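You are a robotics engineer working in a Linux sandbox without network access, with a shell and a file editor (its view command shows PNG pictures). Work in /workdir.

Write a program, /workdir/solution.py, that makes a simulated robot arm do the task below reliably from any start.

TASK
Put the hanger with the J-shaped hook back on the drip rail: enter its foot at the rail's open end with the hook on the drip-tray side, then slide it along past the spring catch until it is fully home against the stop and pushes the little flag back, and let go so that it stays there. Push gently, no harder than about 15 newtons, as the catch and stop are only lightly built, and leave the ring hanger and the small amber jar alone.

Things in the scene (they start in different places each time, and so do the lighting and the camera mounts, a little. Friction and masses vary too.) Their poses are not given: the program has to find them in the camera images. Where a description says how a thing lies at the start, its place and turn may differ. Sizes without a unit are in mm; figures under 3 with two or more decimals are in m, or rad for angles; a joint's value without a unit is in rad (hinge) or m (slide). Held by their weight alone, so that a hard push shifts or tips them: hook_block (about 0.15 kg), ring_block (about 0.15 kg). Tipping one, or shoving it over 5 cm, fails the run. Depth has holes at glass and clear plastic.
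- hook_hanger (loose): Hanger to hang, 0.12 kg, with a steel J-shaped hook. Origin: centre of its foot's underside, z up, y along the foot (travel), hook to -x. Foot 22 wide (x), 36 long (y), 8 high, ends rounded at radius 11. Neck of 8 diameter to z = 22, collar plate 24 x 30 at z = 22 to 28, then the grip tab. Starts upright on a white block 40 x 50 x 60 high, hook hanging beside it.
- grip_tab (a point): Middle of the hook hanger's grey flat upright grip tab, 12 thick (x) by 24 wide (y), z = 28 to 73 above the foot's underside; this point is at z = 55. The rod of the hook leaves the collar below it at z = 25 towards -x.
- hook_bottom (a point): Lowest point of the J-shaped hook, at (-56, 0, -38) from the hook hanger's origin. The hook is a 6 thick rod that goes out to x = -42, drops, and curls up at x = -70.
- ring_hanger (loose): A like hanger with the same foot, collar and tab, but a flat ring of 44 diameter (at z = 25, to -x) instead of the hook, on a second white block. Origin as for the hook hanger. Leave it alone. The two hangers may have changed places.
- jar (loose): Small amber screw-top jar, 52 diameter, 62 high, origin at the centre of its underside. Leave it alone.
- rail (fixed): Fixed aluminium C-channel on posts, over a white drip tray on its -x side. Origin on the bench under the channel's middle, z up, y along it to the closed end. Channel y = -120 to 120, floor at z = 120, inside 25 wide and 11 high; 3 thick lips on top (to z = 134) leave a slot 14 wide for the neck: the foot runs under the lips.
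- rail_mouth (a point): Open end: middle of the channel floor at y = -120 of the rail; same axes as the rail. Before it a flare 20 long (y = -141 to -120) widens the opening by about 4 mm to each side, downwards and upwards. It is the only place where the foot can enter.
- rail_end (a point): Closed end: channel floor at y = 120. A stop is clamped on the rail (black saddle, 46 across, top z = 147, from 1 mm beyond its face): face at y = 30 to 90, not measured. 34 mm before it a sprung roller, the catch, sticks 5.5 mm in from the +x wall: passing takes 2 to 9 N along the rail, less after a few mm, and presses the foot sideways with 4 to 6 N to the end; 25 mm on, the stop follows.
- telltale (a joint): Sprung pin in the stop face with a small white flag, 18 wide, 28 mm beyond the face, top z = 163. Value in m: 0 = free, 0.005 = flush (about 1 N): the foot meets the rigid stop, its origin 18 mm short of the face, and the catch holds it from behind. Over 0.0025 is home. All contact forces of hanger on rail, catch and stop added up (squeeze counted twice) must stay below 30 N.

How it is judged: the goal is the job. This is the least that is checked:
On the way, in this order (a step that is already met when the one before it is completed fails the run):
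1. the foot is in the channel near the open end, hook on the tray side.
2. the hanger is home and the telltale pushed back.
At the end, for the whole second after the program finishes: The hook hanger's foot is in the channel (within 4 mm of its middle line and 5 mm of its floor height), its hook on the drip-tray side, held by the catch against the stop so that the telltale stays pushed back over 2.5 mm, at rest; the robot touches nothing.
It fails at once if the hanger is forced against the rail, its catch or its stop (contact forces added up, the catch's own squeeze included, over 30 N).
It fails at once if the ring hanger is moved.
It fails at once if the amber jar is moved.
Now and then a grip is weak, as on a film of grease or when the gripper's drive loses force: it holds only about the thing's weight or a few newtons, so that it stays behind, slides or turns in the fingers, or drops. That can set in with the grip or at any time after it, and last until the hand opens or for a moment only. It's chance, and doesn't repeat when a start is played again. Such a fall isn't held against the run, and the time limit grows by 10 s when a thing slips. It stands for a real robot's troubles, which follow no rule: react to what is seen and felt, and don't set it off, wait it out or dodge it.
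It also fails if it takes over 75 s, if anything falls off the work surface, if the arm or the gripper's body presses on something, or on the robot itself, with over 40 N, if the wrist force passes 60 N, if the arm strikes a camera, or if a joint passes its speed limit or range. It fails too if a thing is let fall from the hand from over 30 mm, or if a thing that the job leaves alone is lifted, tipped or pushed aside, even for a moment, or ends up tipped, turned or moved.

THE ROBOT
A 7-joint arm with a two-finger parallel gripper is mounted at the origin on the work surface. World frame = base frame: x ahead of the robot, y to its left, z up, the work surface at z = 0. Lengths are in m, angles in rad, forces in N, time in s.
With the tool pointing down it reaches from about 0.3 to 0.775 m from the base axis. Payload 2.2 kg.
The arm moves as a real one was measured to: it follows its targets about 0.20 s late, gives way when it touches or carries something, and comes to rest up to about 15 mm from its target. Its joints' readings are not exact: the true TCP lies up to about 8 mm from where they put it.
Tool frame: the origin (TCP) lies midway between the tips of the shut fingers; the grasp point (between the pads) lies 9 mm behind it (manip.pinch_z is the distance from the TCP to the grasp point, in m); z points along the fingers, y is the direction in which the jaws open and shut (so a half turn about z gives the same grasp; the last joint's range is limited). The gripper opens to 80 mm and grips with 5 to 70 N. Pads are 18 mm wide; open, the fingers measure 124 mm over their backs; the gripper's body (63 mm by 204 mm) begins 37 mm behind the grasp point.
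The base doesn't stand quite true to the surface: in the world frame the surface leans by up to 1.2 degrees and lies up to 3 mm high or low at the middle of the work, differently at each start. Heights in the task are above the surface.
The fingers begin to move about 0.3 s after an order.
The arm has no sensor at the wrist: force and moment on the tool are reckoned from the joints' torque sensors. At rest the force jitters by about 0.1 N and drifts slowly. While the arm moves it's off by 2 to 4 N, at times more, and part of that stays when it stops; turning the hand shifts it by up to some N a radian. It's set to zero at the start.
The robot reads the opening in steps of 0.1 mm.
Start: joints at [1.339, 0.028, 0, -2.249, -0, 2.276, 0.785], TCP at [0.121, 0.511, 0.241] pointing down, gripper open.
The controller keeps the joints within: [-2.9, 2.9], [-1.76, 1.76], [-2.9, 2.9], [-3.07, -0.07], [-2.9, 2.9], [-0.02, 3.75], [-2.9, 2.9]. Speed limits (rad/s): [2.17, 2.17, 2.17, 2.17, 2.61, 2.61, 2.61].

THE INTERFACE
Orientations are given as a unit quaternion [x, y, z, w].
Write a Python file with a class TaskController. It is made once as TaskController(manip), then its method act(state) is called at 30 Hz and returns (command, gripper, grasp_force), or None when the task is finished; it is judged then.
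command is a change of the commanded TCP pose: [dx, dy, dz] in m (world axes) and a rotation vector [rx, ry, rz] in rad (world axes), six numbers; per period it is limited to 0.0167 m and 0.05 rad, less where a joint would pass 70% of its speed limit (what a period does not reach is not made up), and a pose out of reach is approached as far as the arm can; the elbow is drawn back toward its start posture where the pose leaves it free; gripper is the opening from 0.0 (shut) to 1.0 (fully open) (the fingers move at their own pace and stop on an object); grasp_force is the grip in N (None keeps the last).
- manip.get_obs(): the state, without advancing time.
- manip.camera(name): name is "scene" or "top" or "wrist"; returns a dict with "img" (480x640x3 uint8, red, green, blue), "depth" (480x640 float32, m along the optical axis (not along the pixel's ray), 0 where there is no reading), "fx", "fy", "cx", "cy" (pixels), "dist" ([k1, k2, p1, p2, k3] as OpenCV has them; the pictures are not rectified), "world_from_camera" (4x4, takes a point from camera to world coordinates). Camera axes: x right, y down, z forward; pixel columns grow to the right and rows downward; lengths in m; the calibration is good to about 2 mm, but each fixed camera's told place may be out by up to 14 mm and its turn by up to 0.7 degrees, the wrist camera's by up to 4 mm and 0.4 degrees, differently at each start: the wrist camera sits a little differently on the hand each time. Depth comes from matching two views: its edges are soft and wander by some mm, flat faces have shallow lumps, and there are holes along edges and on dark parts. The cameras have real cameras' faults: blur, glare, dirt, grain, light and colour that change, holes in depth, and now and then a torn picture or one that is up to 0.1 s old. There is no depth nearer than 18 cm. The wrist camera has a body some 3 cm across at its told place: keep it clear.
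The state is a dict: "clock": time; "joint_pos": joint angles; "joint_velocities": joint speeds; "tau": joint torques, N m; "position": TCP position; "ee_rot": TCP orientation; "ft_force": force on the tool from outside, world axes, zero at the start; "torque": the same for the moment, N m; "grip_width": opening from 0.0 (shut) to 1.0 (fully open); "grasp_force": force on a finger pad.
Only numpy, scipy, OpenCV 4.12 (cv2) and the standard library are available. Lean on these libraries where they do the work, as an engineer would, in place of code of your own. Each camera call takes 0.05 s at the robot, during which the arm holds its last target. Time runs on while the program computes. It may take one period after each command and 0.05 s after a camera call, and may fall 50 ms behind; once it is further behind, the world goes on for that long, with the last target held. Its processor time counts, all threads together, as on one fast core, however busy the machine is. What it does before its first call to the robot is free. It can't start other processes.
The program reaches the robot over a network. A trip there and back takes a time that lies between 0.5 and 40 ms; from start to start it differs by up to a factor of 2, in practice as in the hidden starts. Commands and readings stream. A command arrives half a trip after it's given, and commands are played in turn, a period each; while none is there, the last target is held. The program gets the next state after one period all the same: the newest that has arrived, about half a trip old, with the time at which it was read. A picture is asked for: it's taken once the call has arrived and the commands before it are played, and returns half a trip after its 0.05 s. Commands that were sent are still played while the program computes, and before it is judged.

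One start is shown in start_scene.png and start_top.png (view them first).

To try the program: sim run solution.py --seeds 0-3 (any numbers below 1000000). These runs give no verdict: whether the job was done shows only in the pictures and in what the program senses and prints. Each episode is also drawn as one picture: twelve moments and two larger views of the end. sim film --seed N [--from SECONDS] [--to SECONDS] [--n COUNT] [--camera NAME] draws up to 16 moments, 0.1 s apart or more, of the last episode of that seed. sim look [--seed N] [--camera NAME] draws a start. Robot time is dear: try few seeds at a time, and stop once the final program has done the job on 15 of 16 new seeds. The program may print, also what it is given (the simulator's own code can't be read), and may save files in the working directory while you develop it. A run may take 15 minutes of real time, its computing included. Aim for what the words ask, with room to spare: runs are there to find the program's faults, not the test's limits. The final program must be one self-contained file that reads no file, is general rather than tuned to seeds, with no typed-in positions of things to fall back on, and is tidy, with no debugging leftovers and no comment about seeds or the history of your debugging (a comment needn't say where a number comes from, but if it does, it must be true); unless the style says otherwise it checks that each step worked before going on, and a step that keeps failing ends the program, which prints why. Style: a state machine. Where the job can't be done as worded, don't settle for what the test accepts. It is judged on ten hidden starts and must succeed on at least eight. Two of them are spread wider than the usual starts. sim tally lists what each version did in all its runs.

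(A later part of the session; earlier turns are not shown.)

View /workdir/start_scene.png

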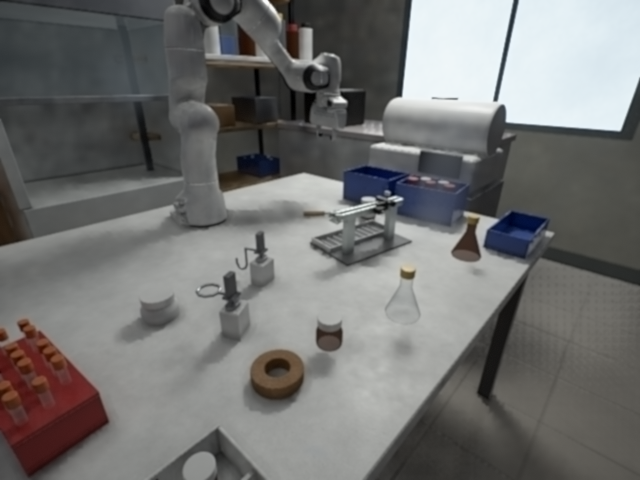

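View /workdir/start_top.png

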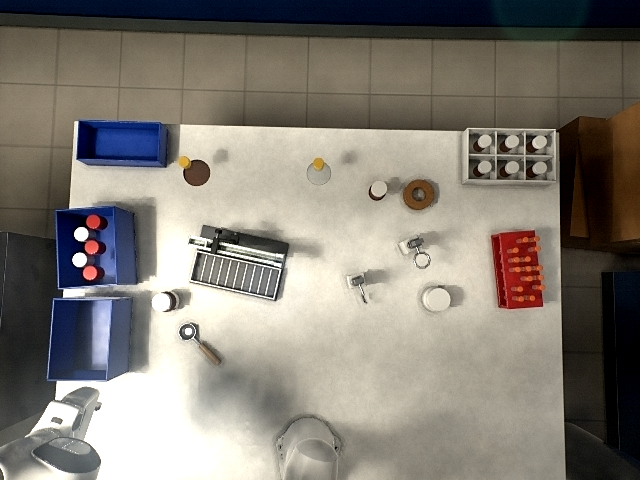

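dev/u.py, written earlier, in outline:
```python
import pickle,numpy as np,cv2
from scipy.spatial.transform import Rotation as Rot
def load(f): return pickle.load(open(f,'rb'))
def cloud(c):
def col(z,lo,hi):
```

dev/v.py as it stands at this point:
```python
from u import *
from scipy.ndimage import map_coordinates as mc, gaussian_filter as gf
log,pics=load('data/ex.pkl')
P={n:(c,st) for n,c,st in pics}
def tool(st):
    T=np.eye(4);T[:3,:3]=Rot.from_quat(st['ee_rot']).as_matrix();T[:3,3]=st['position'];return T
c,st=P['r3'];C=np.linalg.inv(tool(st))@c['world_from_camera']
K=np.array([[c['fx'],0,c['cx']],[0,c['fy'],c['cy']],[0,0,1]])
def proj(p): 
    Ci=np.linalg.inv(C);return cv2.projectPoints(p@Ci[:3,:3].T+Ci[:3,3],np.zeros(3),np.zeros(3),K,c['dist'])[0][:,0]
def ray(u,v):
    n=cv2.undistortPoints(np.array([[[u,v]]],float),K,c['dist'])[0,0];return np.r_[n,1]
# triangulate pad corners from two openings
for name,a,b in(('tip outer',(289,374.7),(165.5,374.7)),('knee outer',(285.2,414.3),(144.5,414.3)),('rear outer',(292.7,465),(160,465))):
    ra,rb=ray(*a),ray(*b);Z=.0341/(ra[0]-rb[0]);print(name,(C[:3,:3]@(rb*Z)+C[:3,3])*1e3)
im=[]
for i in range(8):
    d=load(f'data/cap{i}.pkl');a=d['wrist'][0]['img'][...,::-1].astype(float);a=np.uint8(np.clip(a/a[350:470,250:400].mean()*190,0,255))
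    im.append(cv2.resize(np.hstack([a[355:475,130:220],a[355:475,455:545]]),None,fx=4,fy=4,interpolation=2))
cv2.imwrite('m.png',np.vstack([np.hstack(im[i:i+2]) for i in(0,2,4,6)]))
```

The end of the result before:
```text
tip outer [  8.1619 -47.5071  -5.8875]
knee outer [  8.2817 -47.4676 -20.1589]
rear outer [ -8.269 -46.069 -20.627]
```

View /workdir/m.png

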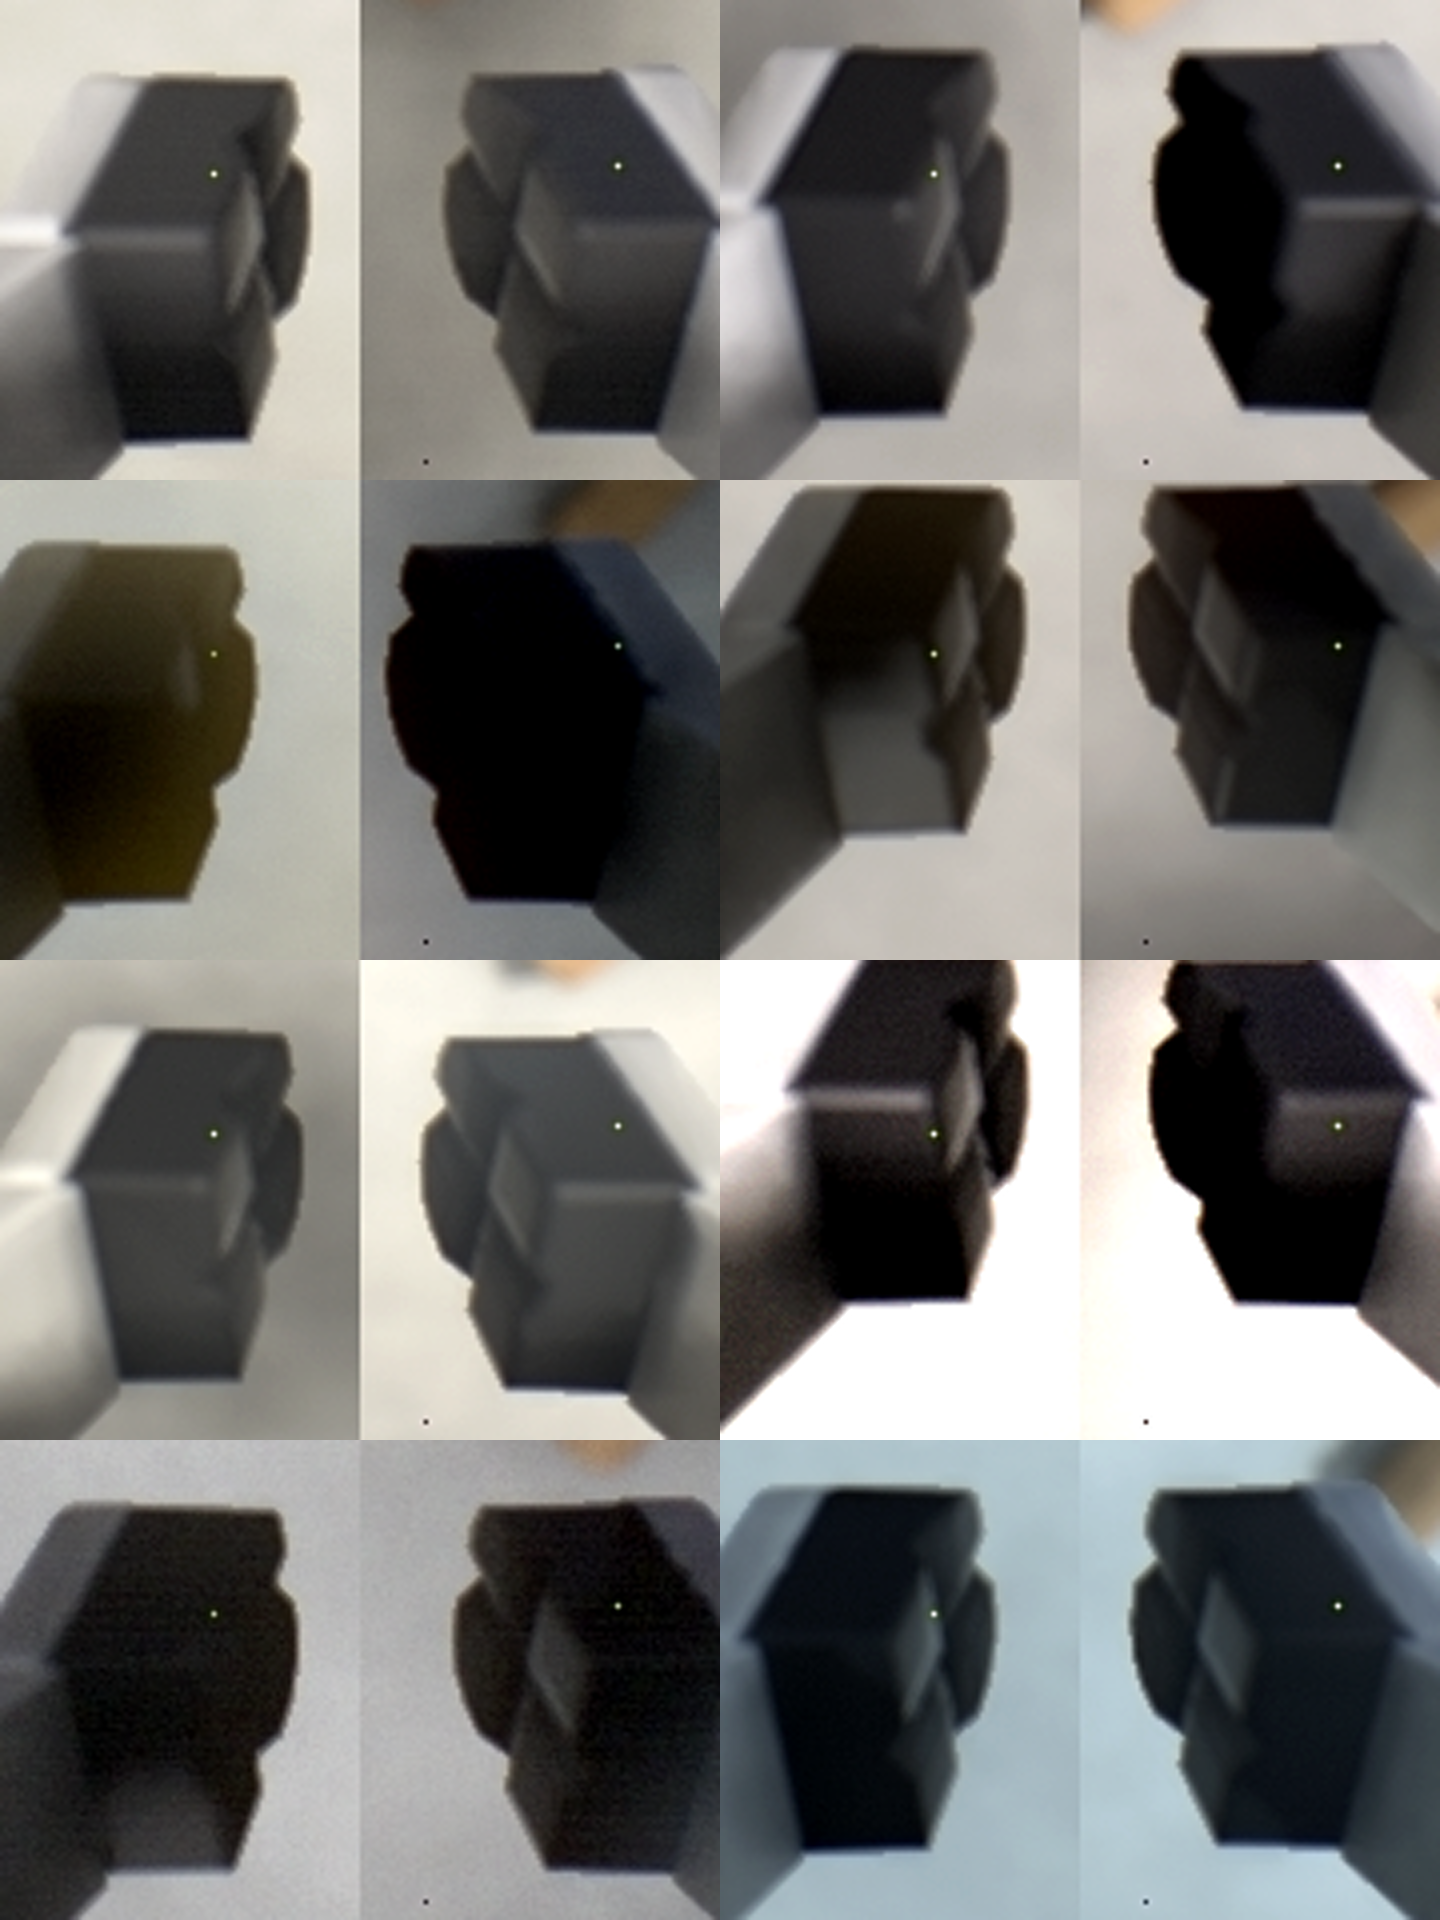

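```bash
cd /workdir; cat > dev/p1.py <<'E'
"""Hang the J-hook hanger on the drip rail.

The overhead camera finds things roughly; the wrist camera measures the rail, the
hanger, and how the hanger sits in the fingers. Poses are 4x4 matrices, lengths are in m.
"""
from collections import Counter, deque

import cv2
import numpy as np
from scipy import ndimage
from scipy.optimize import least_squares
from scipy.spatial import cKDTree
from scipy.spatial.transform import Rotation

MM = 1e-3
DT = 1 / 30

# Hanger, in its own frame. Boxes are (centre, half size); the hook is its centre line.
TAB = (np.array([0, 0, 50.5]) * MM, np.array([6, 12, 22.5]) * MM)
COLLAR = (np.array([0, 0, 25]) * MM, np.array([12, 15, 3]) * MM)
HOOK = np.array([[-12, 0, 25], [-42, 0, 25], [-42, 0, -21], [-46.1, 0, -30.9], [-56, 0, -35],
                 [-65.9, 0, -30.9], [-70, 0, -21], [-70, 0, -9]]) * MM
ROD_RADIUS = 3 * MM
RING_CENTRE, RING_RADIUS = np.array([-46, 0, 25]) * MM, 20 * MM
FOOT_RADIUS, FOOT_HALF_LENGTH, FOOT_HEIGHT = 11 * MM, 18 * MM, 8 * MM
TAB_TOP = 73 * MM
BLOCK_HEIGHT = 60 * MM

# Rail, in its own frame.
FLARE_Y, MOUTH_Y, END_Y = -141 * MM, -120 * MM, 120 * MM
FLOOR_Z, LIP_Z, SADDLE_Z, FLAG_Z = 120 * MM, 134 * MM, 147 * MM, 163 * MM

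# Outline of an open finger pad as the wrist camera sees it: segments in the tool frame.
PAD_OUTLINE = np.array([[[8.5, 42, -1.5], [8.5, 47, -1.5]],
                        [[-8.5, 42, -17.5], [-8.5, 46, -17.5]],
                        [[-4, 40, -2.5], [-7, 40, -4.5]]]) * MM


# ---------------------------------------------------------------- geometry

def pose(position=(0, 0, 0), rotvec=(0, 0, 0)):
    matrix = np.eye(4)
    matrix[:3, :3] = Rotation.from_rotvec(rotvec).as_matrix()
    matrix[:3, 3] = position
    return matrix


def inverse(matrix):
    return np.linalg.inv(matrix)


def apply(matrix, points):
    return np.asarray(points) @ matrix[:3, :3].T + matrix[:3, 3]


def difference(a, b):
    """Shift and rotation vector, in world axes, that take pose b to pose a."""
    return np.r_[a[:3, 3] - b[:3, 3], Rotation.from_matrix(a[:3, :3] @ b[:3, :3].T).as_rotvec()]


def displaced(matrix, change):
    moved = pose(matrix[:3, 3] + change[:3], change[3:])
    moved[:3, :3] = moved[:3, :3] @ matrix[:3, :3]
    return moved


def unit(vectors):
    return vectors / np.linalg.norm(vectors, axis=-1, keepdims=True)


def heading(matrix):
    """Turn of a frame's x axis about the vertical."""
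    return np.arctan2(matrix[1, 0], matrix[0, 0])


def along(path, spacing):
    """Evenly spaced points on a polyline, and its direction at each."""
    points, directions = [], []
    for a, b in zip(path[:-1], path[1:]):
        count = max(1, round(np.linalg.norm(b - a) / spacing))
        points.append(a + np.outer((np.arange(count) + 0.5) / count, b - a))
        directions.append(np.tile(unit(b - a), (count, 1)))
    return np.vstack(points), np.vstack(directions)


def box_distance(points, centre, half):
    q = np.abs(points - centre) - half
    return np.linalg.norm(np.maximum(q, 0), axis=-1) + np.minimum(q.max(axis=-1), 0)


def segment_distance(points, a, b):
    share = np.clip((points - a) @ (b - a) / ((b - a) @ (b - a)), 0, 1)
    return np.linalg.norm(points - a - share[..., None] * (b - a), axis=-1)


def hanger_distance(points):
    """Signed distance from the hook hanger's surface, for points in its frame."""
    beyond = np.maximum(np.abs(points[..., 1]) - (FOOT_HALF_LENGTH - FOOT_RADIUS), 0)
    foot = np.maximum(np.hypot(points[..., 0], beyond) - FOOT_RADIUS,
                      np.abs(points[..., 2] - FOOT_HEIGHT / 2) - FOOT_HEIGHT / 2)
    neck = segment_distance(points, np.array([0, 0, 6 * MM]), COLLAR[0]) - 4 * MM
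    rods = [segment_distance(points, a, b) - ROD_RADIUS for a, b in zip(HOOK[:-1], HOOK[1:])]
    return np.min([foot, neck, box_distance(points, *TAB), box_distance(points, *COLLAR)] + rods, axis=0)


def body_edges():
    """Points on the edges of the tab, the collar and the foot, with their directions."""
    paths = []
    for centre, half in (TAB, COLLAR):
        corners = half * np.array([[1, 1, 1], [1, -1, 1], [-1, -1, 1], [-1, 1, 1], [1, 1, 1]])
        top, bottom = centre + corners, centre + corners * [1, 1, -1]
        paths += [top, bottom] + [np.array(pair) for pair in zip(top[:4], bottom[:4])]
    angle = np.linspace(0, np.pi, 13)
    end = FOOT_RADIUS * np.c_[np.cos(angle), np.sin(angle), 0 * angle] + [0, FOOT_HALF_LENGTH - FOOT_RADIUS, 0]
    outline = np.vstack([end, -end, end[:1]])
    paths += [outline, outline + [0, 0, FOOT_HEIGHT]]
    return [np.vstack(part) for part in zip(*(along(path, 2.5 * MM) for path in paths))]


EDGE_POINTS, EDGE_DIRECTIONS = body_edges()
HOOK_POINTS, HOOK_DIRECTIONS = along(HOOK, 2.5 * MM)


# ---------------------------------------------------------------- pictures

class Picture:
    """A camera frame; `camera` is the camera's pose in the world."""

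    def __init__(self, frame):
        self.image, self.depth = frame["img"], frame["depth"]
        self.matrix = np.array([[frame["fx"], 0, frame["cx"]], [0, frame["fy"], frame["cy"]], [0, 0, 1]])
        self.distortion = np.asarray(frame["dist"], float)
        self.camera = np.array(frame["world_from_camera"])
        self.tool = None

    def project(self, points):
        """Pixels of points given in the camera frame."""
        k1, k2, p1, p2, k3 = self.distortion
        x, y = np.moveaxis(points[..., :2] / points[..., 2:], -1, 0)
        r2 = np.minimum(x * x + y * y, 1.5)
        radial = 1 + r2 * (k1 + r2 * (k2 + r2 * k3))
        bent = np.stack([x * radial + 2 * p1 * x * y + p2 * (r2 + 2 * x * x),
                         y * radial + 2 * p2 * x * y + p1 * (r2 + 2 * y * y)], -1)
        return bent * self.matrix.diagonal()[:2] + self.matrix[:2, 2]

    def cloud(self, step=1, max_jump=np.inf):
        """World points, without the pixels at which the depth jumps by over max_jump."""
        jump = cv2.morphologyEx(cv2.medianBlur(self.depth, 3), cv2.MORPH_GRADIENT, np.ones((3, 3)))
        rows, columns = np.nonzero(((self.depth > 0) & (jump < max_jump))[::step, ::step])
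        rows, columns = rows * step, columns * step
        rays = cv2.undistortPoints(np.c_[columns, rows].astype(float)[:, None], self.matrix, self.distortion)[:, 0]
        return apply(self.camera, np.c_[rays, np.ones(len(rays))] * self.depth[rows, columns, None])


def sample(image, pixels, outside=0.0):
    return ndimage.map_coordinates(image, [pixels[..., 1], pixels[..., 0]], order=1, cval=outside)


def fit_edges(picture, points, directions, placement, start, spread, reaches):
    """Move a model until its edges lie on the picture's.

    placement(parameters) gives the model's pose in the camera frame, and spread says how far
    the parameters are expected to be from start. Returns them and the share of edges matched.
    """
    grey = cv2.GaussianBlur(picture.image.astype(np.float32).mean(axis=2), (0, 0), 0.8)
    parameters = start
    for reach in reaches:
        matrix = placement(parameters)
        pixels = picture.project(apply(matrix, points))
        tangent = unit(picture.project(apply(matrix, points + directions * 0.1 * MM)) - pixels)
        normal = tangent[:, ::-1] * [1, -1]
        offsets = np.arange(-reach - 1, reach + 1.1, 0.25)
        profile = np.mean([sample(grey, (pixels + side * tangent)[:, None] + offsets[:, None] * normal[:, None], np.nan)
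                           for side in (-1, 0, 1)], axis=0)
        slope = np.abs(np.gradient(ndimage.gaussian_filter1d(profile, 2, axis=1), 0.25, axis=1))
        best = np.argmax(np.nan_to_num(slope) * np.exp(-0.5 * (offsets / reach) ** 2) ** (reach > 3), axis=1)
        found = (slope[np.arange(len(best)), best] > 1) & (np.abs(offsets[best]) <= reach)
        target = pixels + offsets[best, None] * normal

        def misses(values):
            return np.sum((picture.project(apply(placement(values), points)) - target) * normal, axis=1)[found]

        parameters = least_squares(lambda values: np.r_[misses(values), (values - start) / spread], parameters,
                                   loss="cauchy", f_scale=max(0.7, reach / 4), x_scale=spread, max_nfev=12).x
    return parameters, np.sum(np.abs(misses(parameters)) < 1.2) / len(points)


def calibrate_mount(picture, told_mount):
    """Wrist camera's pose in the tool frame, corrected by where it sees the open finger pads."""
    segments = np.vstack([PAD_OUTLINE, PAD_OUTLINE * [1, -1, 1]])
    points, directions = (np.vstack(part) for part in zip(*(along(s, 0.7 * MM) for s in segments)))
    shift, matched = fit_edges(picture, points, directions, lambda s: inverse(pose(s) @ told_mount),
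                               np.zeros(3), np.full(3, 4 * MM), (22, 8, 3))
    return pose(shift) @ told_mount if matched > 0.6 and np.abs(shift).max() < 7 * MM else None


def find_bench(points):
    """Frame lying in the work surface, under the world's origin."""
    points = points[::5]
    basis = np.c_[points[:, :2], np.ones(len(points))]
    near = np.abs(points[:, 2]) < 0.04
    for band in (15 * MM, 8 * MM, 4 * MM, 3 * MM):
        plane = np.linalg.lstsq(basis[near], points[near, 2], rcond=None)[0]
        near = np.abs(points[:, 2] - basis @ plane) < band
    return pose((0, 0, plane[2]), (plane[1], -plane[0], 0))
E
cat > dev/v.py <<'E'
from u import *
from p1 import *
import p1
log,pics=load('data/ex.pkl')
P={n:(c,st) for n,c,st in pics}
def tool(st):
    T=np.eye(4);T[:3,:3]=Rot.from_quat(st['ee_rot']).as_matrix();T[:3,3]=st['position'];return T
S=[]
for i in range(8):
    d=load(f'data/cap{i}.pkl');pic=Picture(d['wrist'][0]);told=inverse(tool(d['st']))@pic.camera
    segments = np.vstack([PAD_OUTLINE, PAD_OUTLINE * [1, -1, 1]])
    points, directions = (np.vstack(part) for part in zip(*(along(s, 0.7 * MM) for s in segments)))
    s,m=fit_edges(pic, points, directions, lambda s: inverse(pose(s) @ told),np.zeros(3), np.full(3, 4 * MM), (22, 8, 3))
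    print(s*1e3,m);S.append(s)
    if i==0: mount=pose(s)@told; a=pic.image.copy(); uv=pic.project(apply(inverse(mount),points))
print(np.mean(S,0)*1e3)
a=cv2.resize(a[350:480,120:560,::-1],None,fx=4,fy=4,interpolation=2)
for u in uv: cv2.circle(a,tuple(np.int32((u-[120,350]+.5)*4)),1,(0,0,255),-1)
# body in hand
G=np.array([[0,1,0,0],[1,0,0,0],[0,0,-1,.041],[0,0,0,1.]])
pic=Picture(P['r3'][0]);pl=lambda v:inverse(mount)@pose(v[:3],(0,v[3],0))@G
eye=inverse(pl(np.zeros(4)))[:3,3]
ray=EDGE_POINTS[:,None]+unit(eye-EDGE_POINTS)[:,None]*np.arange(1.5,80,1.5)[:,None]*MM
vis=(hanger_distance(ray).min(1)>-.0002)&((EDGE_POINTS[:,1]>0)|(EDGE_POINTS[:,2]>.07))
v,m=fit_edges(pic,EDGE_POINTS[vis],EDGE_DIRECTIONS[vis],pl,np.zeros(4),np.array([.005,.005,.005,.05]),(12,6,3,2));print(v,m)
b=cv2.resize(pic.image[150:480,120:560,::-1],None,fx=4,fy=4,interpolation=2)
for u in pic.project(apply(pl(v),np.vstack([EDGE_POINTS[vis],HOOK_POINTS,HOOK]))): cv2.circle(b,tuple(np.int32((u-[120,150]+.5)*4)),2,(0,0,255),-1)
cv2.imwrite('m.png',np.vstack([a,b]))
for uv in((207,602),(286,408),(272,380),(222,367),(160,378),(98,412),(66,457)):
    n=cv2.undistortPoints(np.array([[[140+(uv[0]+.5)/3-.5,150+(uv[1]+.5)/3-.5]]]),pic.matrix,pic.distortion)[0,0]
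    Ti=inverse(pl(v));o=Ti[:3,3];r=Ti[:3,:3]@np.r_[n,1];print((o-r*o[1]/r[1])*1e3)
E
python3 dev/v.py
```

View /workdir/m.png

```text
[ 3.2857 -1.4324  0.1724] 0.8333333333333334
[ 1.0086 -0.1599  0.2222] 0.8055555555555556
[ 3.009   2.7277 -0.6647] 0.7777777777777778
[ 1.0504 -0.1054 -4.7118] 0.8055555555555556
[ 4.3408 -0.3259 -1.5566] 0.6388888888888888
[-1.2721 -0.8705 -3.5697] 0.8055555555555556
[ 1.2927 -1.1828  1.5351] 0.6388888888888888
[ 1.4582  1.1071 -0.5402] 0.8333333333333334
[ 1.7717 -0.0303 -1.1392]
[ 0.0046 -0.0004 -0.0016 -0.0018] 0.6458333333333334
[-42.4551   0.      25.0177]
[-42.641    0.     -20.5607]
[-46.5749   0.     -29.6895]
[-55.3717   0.     -34.217 ]
[-63.9876   0.     -30.2984]
[-69.7536   0.     -19.163 ]
[-69.6549   0.      -6.2649]
```

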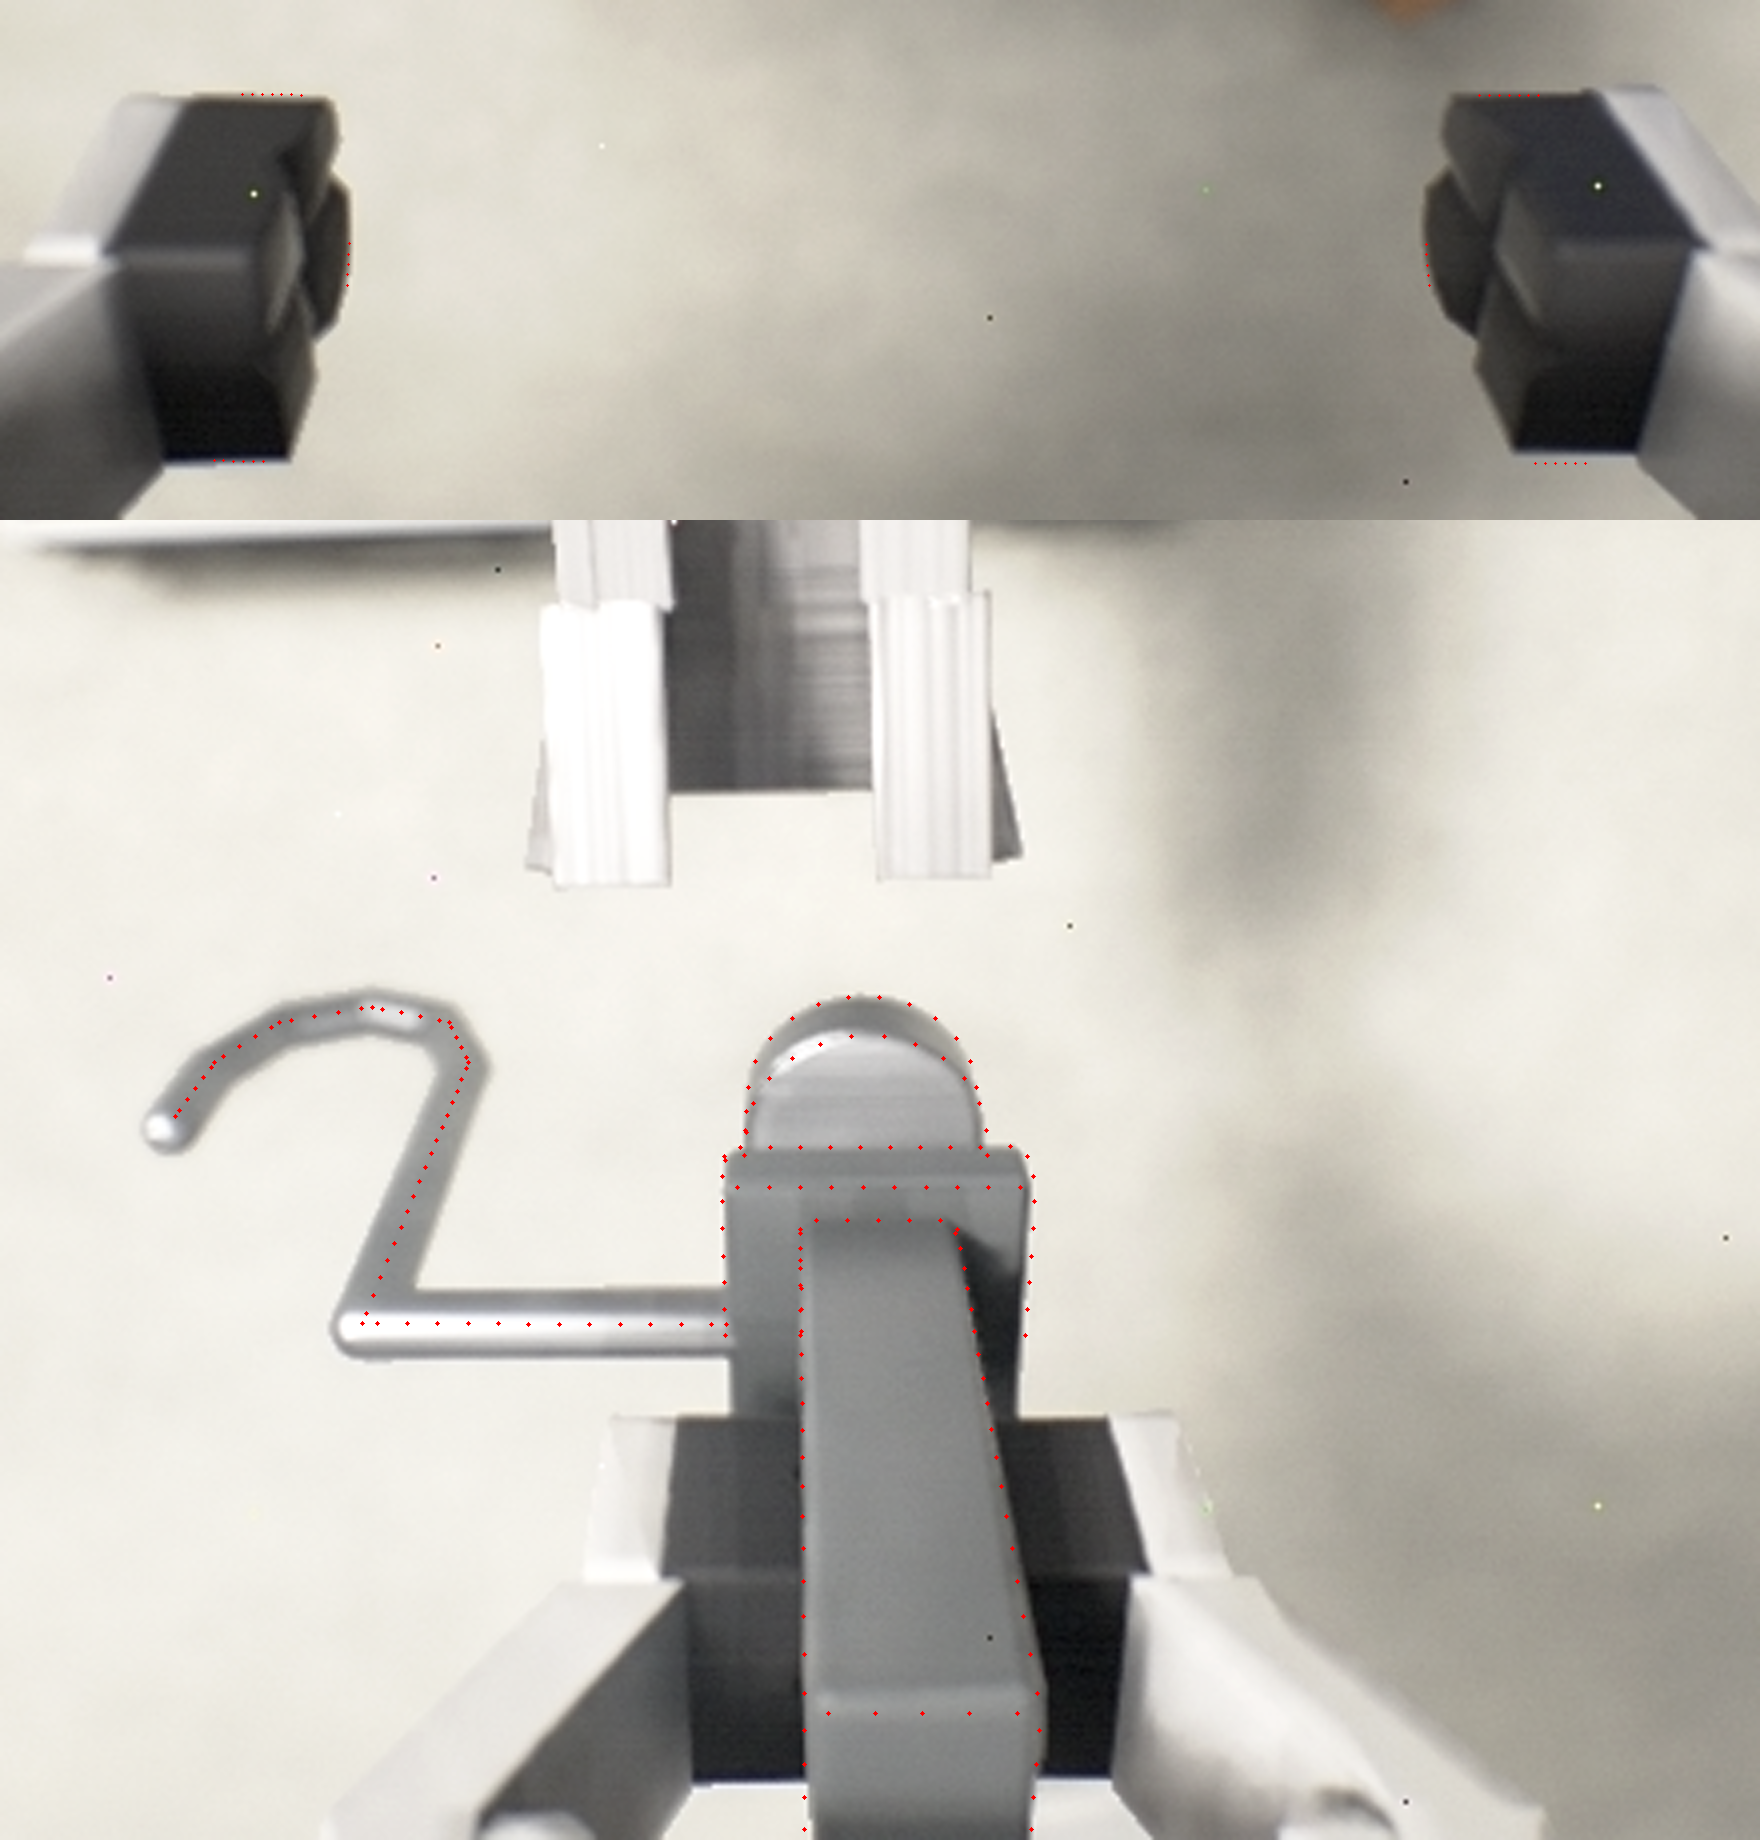

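```bash
cd /workdir; cat > dev/v.py <<'E'
from u import *
log,pics=load('data/ex.pkl')
g=lambda k:np.array([l[k] for l in log])
t=g('clock');F=g('ft_force');M=g('torque');k=t>13
for a,b in((0,1),(1,0)):
    p=np.polyfit(F[k,a],M[k,b],1);print(p,F[k,a].std(),(M[k,b]-np.polyval(p,F[k,a])).std())
L=.16
plot(t,[('F',F),('Fw',np.c_[-(M[:,1]+L*F[:,0]),M[:,0]-L*F[:,1]]/(L+.04)*-1)])
# Franka FK check
def fk(q):
    T=np.eye(4)
    for (a,d,al),th in zip([(0,.333,0),(0,0,-1),(0,.316,1),(.0825,0,1),(-.0825,.384,-1),(0,0,1),(.088,0,1)],q):
        T=T@pose((a,0,0),(al*np.pi/2,0,0))@pose((0,0,d),(0,0,th))
    return T
from p1 import pose
for i in(0,200,600):
    print(log[i]['joint_pos']);print(np.linalg.inv(fk(log[i]['joint_pos']))@pose(log[i]['position'],Rot.from_quat(log[i]['ee_rot']).as_rotvec()))
E
python3 dev/v.py
```

View /workdir/m.png

```text
[-0.1732 -0.0579] 1.4092923510512934 0.033935340490174624
[ 0.1744 -0.0624] 0.879841318399255 0.032346595306540445
[ 1.3389  0.0282  0.0001 -2.249  -0.      2.2762  0.7854]
[[ 0.7071  0.7071 -0.     -0.    ]
 [-0.7071  0.7071 -0.     -0.    ]
 [-0.      0.      1.      0.2192]
 [ 0.      0.      0.      1.    ]]
[-0.1308  0.3    -0.1817 -2.1129  0.0605  2.3913 -1.1743]
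[[ 0.7071  0.7071  0.      0.    ]
 [-0.7071  0.7071 -0.     -0.    ]
 [-0.     -0.      1.      0.2192]
 [ 0.      0.      0.      1.    ]]
[ 0.0409  0.2249  0.0081 -2.1991 -0.0093  2.4233 -0.4321]
[[ 0.7071  0.7071  0.      0.    ]
 [-0.7071  0.7071 -0.     -0.    ]
 [-0.      0.      1.      0.2192]
 [ 0.      0.      0.      1.    ]]
```

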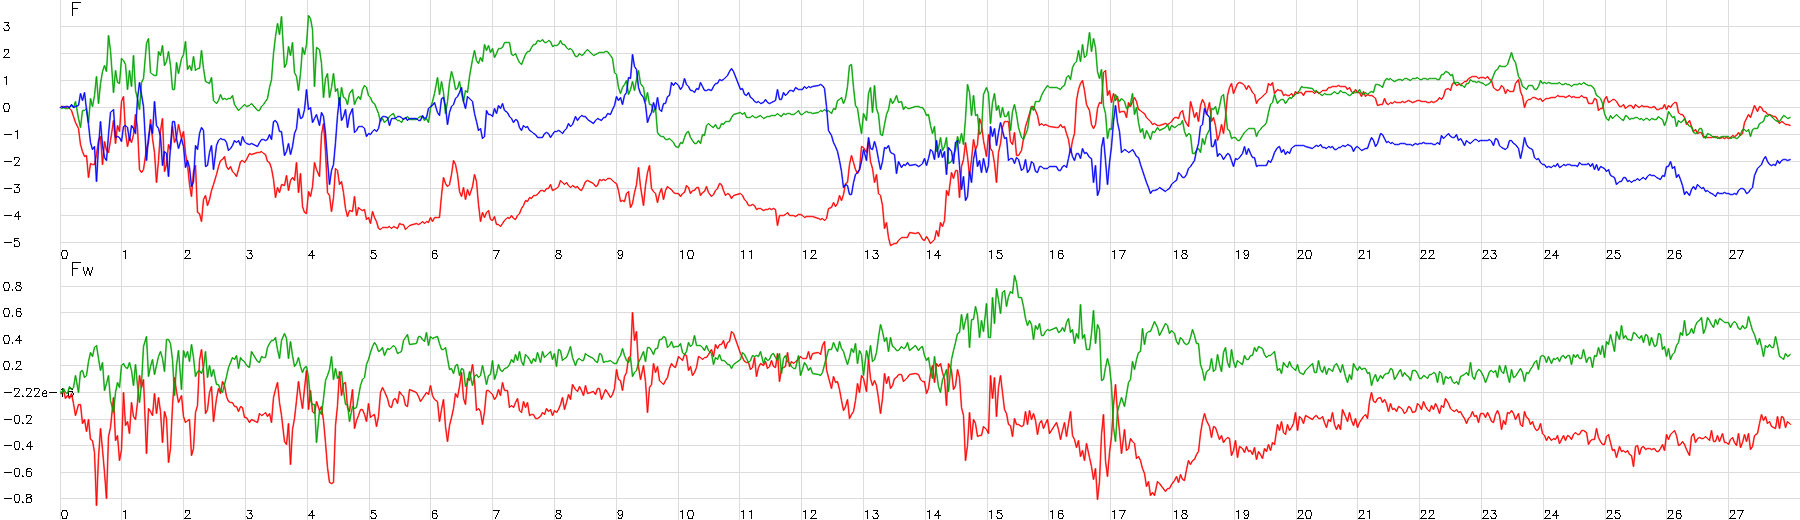

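```bash
cd /workdir; python3 - <<'E'
s=open('dev/p1.py').read()
s=s.replace("[-70, 0, -9]]","[-70, 0, -7]]")
s=s.replace("""[[[8.5, 42, -1.5], [8.5, 47, -1.5]],
                        [[-8.5, 42, -17.5], [-8.5, 46, -17.5]],
                        [[-4, 40, -2.5], [-7, 40, -4.5]]]""","""[[[8.2, 42, -2.2], [8.2, 47, -2.2]],
                        [[-8.2, 42, -18], [-8.2, 46, -18]],
                        [[-4.5, 40, -1.2], [-7.5, 40, -3.2]]]""")
a=s.index("    shift, matched = fit_edges(picture");b=s.index("def find_bench")
s=s[:a]+'''
    def mount(values):
        return pose(values[:3], (0, 0, values[3])) @ told_mount

    values, matched = fit_edges(picture, points, directions, lambda v: inverse(mount(v)),
                                np.zeros(4), np.array([3 * MM, 3 * MM, 3 * MM, 0.003]), (22, 8, 3))
    return mount(values) if matched > 0.6 and np.abs(values[:3]).max() < 7 * MM else None


'''+s[b:]
s+='''

# ---------------------------------------------------------------- finding things

def clusters(points, cell=4 * MM):
    """Split points into groups that are connected as seen from above."""
    if len(points) == 0:
        return []
    cells = ((points[:, :2] - points[:, :2].min(axis=0)) / cell).astype(int) + 1
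    grid = np.zeros(cells.max(axis=0) + 2, bool)
    grid[tuple(cells.T)] = True
    labels, count = ndimage.label(ndimage.binary_dilation(grid), np.ones((3, 3)))
    return [points[labels[tuple(cells.T)] == label] for label in range(1, count + 1)]


def spot_rail(points, bench):
    """Rough rail pose: the long bar at lip height, with the stop on its far half."""
    local = apply(inverse(bench), points)
    for group in clusters(local[(local[:, 2] > 0.11) & (local[:, 2] < 0.17)]):
        high = group[group[:, 2] > LIP_Z + 8 * MM]
        if len(group) < 200 or len(high) == 0:
            continue
        line = cv2.fitLine(group[:, :2].astype(np.float32), cv2.DIST_WELSCH, 0.015, 1e-3, 1e-3).ravel()
        axis, centre = line[:2].astype(float), line[2:].astype(float)
        axis *= np.sign((np.median(high[:, :2], axis=0) - centre) @ axis)
        first, last = np.percentile((group[:, :2] - centre) @ axis, [0.5, 99.5])
        if abs(last - first - (END_Y - FLARE_Y)) < 0.04:
            origin = centre + axis * (first - FLARE_Y)
            return bench @ pose((*origin, 0), (0, 0, np.arctan2(-axis[0], axis[1])))
    return None


def spot_hangers(picture, points, bench):
    """Rough poses of what may be the hook hanger on its block, the likeliest first."""
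    local = apply(inverse(bench), points)
    cells = np.round(picture.project(apply(inverse(picture.camera), points[local[:, 2] < 12 * MM]))).astype(int)
    raised = np.ones(picture.depth.shape)
    raised[cells[:, 1].clip(0, raised.shape[0] - 1), cells[:, 0].clip(0, raised.shape[1] - 1)] = 0
    angle = np.linspace(0, 2 * np.pi, 24, endpoint=False)
    ring = RING_CENTRE + RING_RADIUS * np.c_[np.cos(angle), np.sin(angle), 0 * angle]
    ring = ring[np.abs(ring[:, 1]) > 12 * MM]
    hook = HOOK_POINTS[HOOK_POINTS[:, 0] < -28 * MM]
    found = []
    for group in clusters(local[local[:, 2] > BLOCK_HEIGHT + 45 * MM]):
        top = group[group[:, 2] > group[:, 2].max() - 12 * MM].mean(axis=0)
        if len(group) < 8 or np.ptp(group[:, :2], axis=0).max() > 0.05 or abs(top[2] - BLOCK_HEIGHT - TAB_TOP) > 0.02:
            continue
        poses = [bench @ pose((top[0], top[1], BLOCK_HEIGHT), (0, 0, turn)) for turn in np.arange(-np.pi, np.pi, 0.06)]
        views = [inverse(picture.camera) @ candidate for candidate in poses]
        on_hook, on_ring = (np.array([sample(raised, picture.project(apply(view, part))).mean() for view in views])
                            for part in (hook, ring))
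        best = np.argmax(on_hook - on_ring)
        found.append((on_hook[best] - on_ring.max(), poses[best]))
    return [candidate for _, candidate in sorted(found, key=lambda item: -item[0])]


def measure_rail(points, guess, keep_heading=False):
    """Rail pose from the tops of its lips and the end of its flare, or None."""
    bench = find_bench(points)
    origin = apply(inverse(bench), guess[:3, 3])
    rail = bench @ pose((*origin[:2], 0), (0, 0, heading(guess)))
    for half_width, band in ((40 * MM, 8 * MM), (24 * MM, 4 * MM), (20 * MM, 3 * MM)):
        local = apply(inverse(rail), points)
        local = local[(np.abs(local[:, 0]) < half_width) & (np.abs(local[:, 2] - LIP_Z - 2 * MM) < band + 2 * MM)]
        bar = max(clusters(local), key=len, default=local)
        if len(bar) < 500:
            return None
        end = np.percentile(bar[:, 1], 0.2)
        rows = []
        for y in np.arange(end + 24 * MM, END_Y, 5 * MM):
            cut = bar[np.abs(bar[:, 1] - y) < 2.5 * MM]
            if len(cut) > 30:
                left, right = np.percentile(cut[:, 0], [3, 97])
                if 24 * MM < right - left < 36 * MM:
                    rows.append((y, (left + right) / 2, np.percentile(cut[:, 2], 65)))
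        if len(rows) < 4:
            return None
        y, x, z = np.array(rows).T
        line = least_squares(lambda v: v[0] + v[1] * y * (not keep_heading) - x, [np.median(x), 0],
                             loss="soft_l1", f_scale=0.5 * MM).x
        rail = rail @ pose((line[0], end - FLARE_Y, np.median(z[:12]) - LIP_Z), (0, 0, -np.arctan(line[1])))
    return rail


def measure_stop(points, rail):
    """Where along the rail the stop's face and the flag are, or None."""
    local = apply(inverse(rail), points)
    local = local[(local[:, 1] > 0) & (local[:, 1] < END_Y + 20 * MM)]
    flag = local[(np.abs(local[:, 0]) < 10 * MM) & (np.abs(local[:, 2] - FLAG_Z) < 5 * MM)]
    saddle = local[(np.abs(local[:, 0] + 16 * MM) < 3 * MM) & (np.abs(local[:, 2] - SADDLE_Z) < 4 * MM)]
    if len(saddle) < 20 or len(flag) < 5:
        return None
    return np.percentile(saddle[:, 1], 2) - 1 * MM, np.percentile(flag[:, 1], 75)


def fit_hanger(points, guess, tilt_spread=0.02, reaches=(12 * MM, 5 * MM, 3 * MM)):
    """Hook hanger's pose that best lays its surface on the points near it."""
    spread = np.array([0.05, 0.05, 0.05, tilt_spread, tilt_spread, 1])
    middle = pose(COLLAR[0])

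    def placed(values):
        return guess @ middle @ pose(values[:3], values[3:]) @ inverse(middle)

    values = np.zeros(6)
    for reach in reaches:
        near = points[np.abs(hanger_distance(apply(inverse(placed(values)), points))) < reach]
        if len(near) < 30:
            return None
        near = near[::len(near) // 400 + 1]
        values = least_squares(lambda v: np.r_[hanger_distance(apply(inverse(placed(v)), near)) / MM, v / spread],
                               values, loss="soft_l1", x_scale=[MM, MM, MM, 0.03, 0.03, 0.03], max_nfev=8).x
    return placed(values)


def seen_share(points, hanger, model_points):
    """Share of the model's points that have a measured point close by."""
    gaps = cKDTree(points).query(apply(hanger, model_points))[0]
    return np.mean(gaps < ROD_RADIUS + 2.5 * MM)


def measure_standing_hanger(points, guess):
    """Pose of the hook hanger on its block near the guess; None if it is not there."""
    bench = find_bench(points)
    local = apply(inverse(bench), points)
    local = local[np.linalg.norm(local[:, :2] - apply(inverse(bench), guess[:3, 3])[:2], axis=1) < 0.11]
    local = local[local[:, 2] > 12 * MM]
    off_centre = np.linalg.norm(local[:, :2] - apply(inverse(bench), guess[:3, 3])[:2], axis=1)
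    top = local[(off_centre < 0.04) & (np.abs(local[:, 2] - BLOCK_HEIGHT - TAB_TOP) < 5 * MM)]
    if len(top) < 30:
        return None
    centre = np.median(top, axis=0)
    on_block = (np.linalg.norm(local[:, :2] - centre[:2], axis=1) < 35 * MM) & (local[:, 2] < BLOCK_HEIGHT + 4 * MM)
    local = local[~on_block]
    tree = cKDTree(local)
    poses = [pose((centre[0], centre[1], BLOCK_HEIGHT), (0, 0, turn)) for turn in np.arange(-np.pi, np.pi, 0.08)]
    start = min(poses, key=lambda p: np.minimum(tree.query(apply(p, HOOK_POINTS), distance_upper_bound=0.02)[0], 0.02).sum())
    hanger = fit_hanger(local, start)
    if hanger is None or seen_share(local, hanger, HOOK_POINTS[HOOK_POINTS[:, 2] < 10 * MM]) < 0.5:
        return None
    return bench @ hanger


def measure_grip(picture, mount, expected, pinch):
    """Hanger's pose in the tool frame, or None if it is not seen in the fingers.

    Between flat pads it can only slide and turn about the jaws' axis. It is too near for
    depth, so it shows as a hole: the hook's shape in that is matched first, then the colour edges.
    """
    near = cv2.medianBlur((picture.depth < 0.19).astype(np.uint8), 5)
    inside = cv2.distanceTransform(near, cv2.DIST_L2, 5) - cv2.distanceTransform(1 - near, cv2.DIST_L2, 5)
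    from_tool = inverse(mount)

    def slipped(values):
        return pose(pinch + values[:3], (0, values[3], 0)) @ pose(-pinch) @ expected

    def hook_misfit(points):
        radius = picture.matrix[0, 0] * ROD_RADIUS / points[..., 2] + 0.5
        return sample(inside, picture.project(points), -20) - radius

    shifts = np.array([[x, 0, z] for x in np.arange(-16, 17, 2) for z in np.arange(-8, 33, 2)]) * MM
    turns = np.radians(np.arange(-45, 46, 3))
    costs = np.array([np.minimum(np.abs(hook_misfit(apply(
        from_tool, apply(slipped(np.r_[0, 0, 0, turn]), HOOK_POINTS[2::2]) + shifts[:, None]))), 10).mean(axis=1)
        + 15 * np.linalg.norm(shifts, axis=1) + 0.8 * abs(turn) for turn in turns])
    turn, shift = np.unravel_index(np.argmin(costs), costs.shape)
    if costs[turn, shift] > 5.5:
        return None
    rough = np.r_[shifts[shift], turns[turn]]

    eye = apply(inverse(slipped(rough)), mount[:3, 3])
    sideways = ROD_RADIUS * unit(np.cross(HOOK_DIRECTIONS, eye - HOOK_POINTS))
    points = np.vstack([EDGE_POINTS, HOOK_POINTS + sideways, HOOK_POINTS - sideways])
    directions = np.vstack([EDGE_DIRECTIONS, HOOK_DIRECTIONS, HOOK_DIRECTIONS])
    sight = points[:, None] + unit(eye - points)[:, None] * np.arange(1.5, 70, 2)[:, None] * MM
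    across, _, forward = np.moveaxis(np.abs(apply(slipped(rough), sight) - [0, 0, -0.04]), -1, 0)
    behind_finger = (across < 11 * MM) & (forward < 0.04) & (np.abs(sight[..., 0]) > 5 * MM)
    visible = (hanger_distance(sight).min(axis=1) > -0.2 * MM) & ~behind_finger.any(axis=1)
    values, matched = fit_edges(picture, points[visible], directions[visible], lambda v: from_tool @ slipped(v),
                                rough, np.array([3 * MM, 1 * MM, 3 * MM, 0.05]), (9, 5, 3, 2))
    return slipped(values) if matched > 0.4 else None
'''
open('dev/p1.py','w').write(s)
E
cat > dev/v.py <<'E'
from u import *
from p1 import *
import time
log,pics=load('data/ex.pkl')
P={n:(c,st) for n,c,st in pics}
def tool(st):
    T=np.eye(4);T[:3,:3]=Rot.from_quat(st['ee_rot']).as_matrix();T[:3,3]=st['position'];return T
f=lambda T:None if T is None else np.r_[T[:3,3]*1e3,np.degrees(Rot.from_matrix(T[:3,:3]).as_euler('xyz'))].round(1)
for i in range(7,-1,-1):
    d=load(f'data/cap{i}.pkl');pic=Picture(d['wrist'][0]);told=inverse(tool(d['st']))@pic.camera
    mount=calibrate_mount(pic,told);print(i,f(mount@inverse(told)))
    t0=time.time()
    pic=Picture(d['top'][0]);pts=pic.cloud();r=np.hypot(pts[:,0],pts[:,1]);pts=pts[(r>.25)&(r<.8)&(pts[:,0]>.2)&(pts[:,2]>-.05)]
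    b=find_bench(pts);rail=spot_rail(pts,b);H=spot_hangers(pic,pts,b);print('  ',f(rail),[f(h)[[0,1,5]] for h in H],time.time()-t0)
def W(n):
    p=Picture(P[n][0]);p.camera=p.camera@inverse(told)@mount;return p
for n in('a','r1','r2'):
    t0=time.time();r=measure_rail(W(n).cloud(1),rail);print(n,f(r),time.time()-t0)
t0=time.time();h=measure_standing_hanger(W('h').cloud(1,.006),H[0]);print(f(h),time.time()-t0);print(measure_standing_hanger(W('h').cloud(1,.006),H[1]))
G=inverse(tool(P['shut'][1]))@h;print(f(G))
G=np.array([[0,1,0,0],[1,0,0,0],[0,0,-1,.041],[0,0,0,1.]])
for n in('shut','lift','r1','r2','r3'):
    t0=time.time();print(n,f(measure_grip(W(n),mount,G,np.array([0,0,-.009]))),f(measure_grip(W(n),mount,pose((.005,0,-.012),(0,.3,0))@G,np.array([0,0,-.009]))),time.time()-t0)
E
python3 dev/v.py
```

```text
7 [0.  1.1 0.2 0.  0.  0. ]
   [538.5 244.1   3.    1.1  -0.8  -9.7] [array([ 473.5, -249.3,   19.4]), array([ 436. , -150. ,   -1.2])] 0.29868245124816895
6 [-0.1 -1.2  2.   0.   0.   0. ]
   [531.9 209.1   2.6  -0.3   0.7  -4.8] [array([ 565.8, -318.1,   12.5]), array([775.4,  12.3, 115.6]), array([ 467.2, -215.4,   -8.1])] 0.191849946975708
5 [-2.4 -0.9 -2.7  0.   0.  -0.3]
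   [598.4 221.3  -6.2   1.1   0.2  -8.2] [array([ 416. , -268.9,  -32.2]), array([793.5,  -3.3,  88.1]), array([546.3, 584. ,  33.1]), array([486.6, 595.3,   2.2]), array([ 645.6, -312. ,    5.6])] 0.22521400451660156
4 [ 3.1 -0.4 -1.   0.   0.  -0.4]
   [562.  121.4  13.9   1.1  -0.2 -14.8] [array([ 648.9, -218.5,    5.6]), array([ 512.2, -193.9,   43.4]), array([493.1, 596.2,   9.1])] 0.17241811752319336
3 [-0.4 -0.1 -3.9  0.   0.   0.1]
   [605.8  61.3  -6.6  -0.4   0.9 -16.2] [array([ 554.6, -160.5,   40. ]), array([539. , 586.4,  40. ]), array([ 606.7, -328.3,   26.3])] 0.11005043983459473
2 [ 1.7  2.7 -0.1  0.   0.   0.1]
   [466.1 189.   -0.9   0.9   1.   15. ] [array([ 624.4, -252.4,   16. ]), array([471.6, 615.6,  91.6]), array([ 425.1, -172.8,   16. ])] 0.15003037452697754
1 [-0.4 -0.2  1.   0.   0.   0. ]
   [510.4 160.    4.3  -0.1  -0.9   2.2] [array([ 564. , -253.7,   19.4]), array([544.4, 580.3,  43.5]), array([ 605. , -339.4,   33.1])] 0.1749897003173828
0 [ 2.  -1.3  0.7  0.   0.   0.3]
   [604.3 207.3  10.4   0.7   0.5 -17.9] [array([ 549.7, -169.8,    5.6]), array([ 605.3, -297.3,   40. ])] 0.13730192184448242
a [598.6 202.4   9.1   0.5  -0.7 -15.8] 0.13287019729614258
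r1 [609.  234.4   9.6   0.7  -0.7 -16. ] 0.12122392654418945
r2 None 0.06716370582580566
[ 546.7 -176.7   64.9   -0.3   -1.1    4.2] 0.15633916854858398
None
[  0.4  -0.6  41.  179.8   1.1  88.7]
shut [  3.   -0.2  40.4 179.9   0.   90. ] [  3.   -0.2  40.5 179.8   0.   90. ] 0.30910491943359375
lift [  3.1  -0.3  40.3 179.8   0.   90. ] [  3.1  -0.3  40.2 179.8   0.   90. ] 0.2719600200653076
r1 [  2.9  -0.4  40.4 179.1   0.   90. ] [  2.9  -0.4  40.4 179.    0.   90. ] 0.25675153732299805
r2 [  2.9  -0.3  40.3 179.1   0.   90. ] [  2.9  -0.3  40.3 179.1   0.   90. ] 0.29641127586364746
r3 [  2.8  -0.3  40.5 179.1   0.   90. ] [  2.8  -0.3  40.5 179.1   0.   90. ] 0.2734358310699463
```

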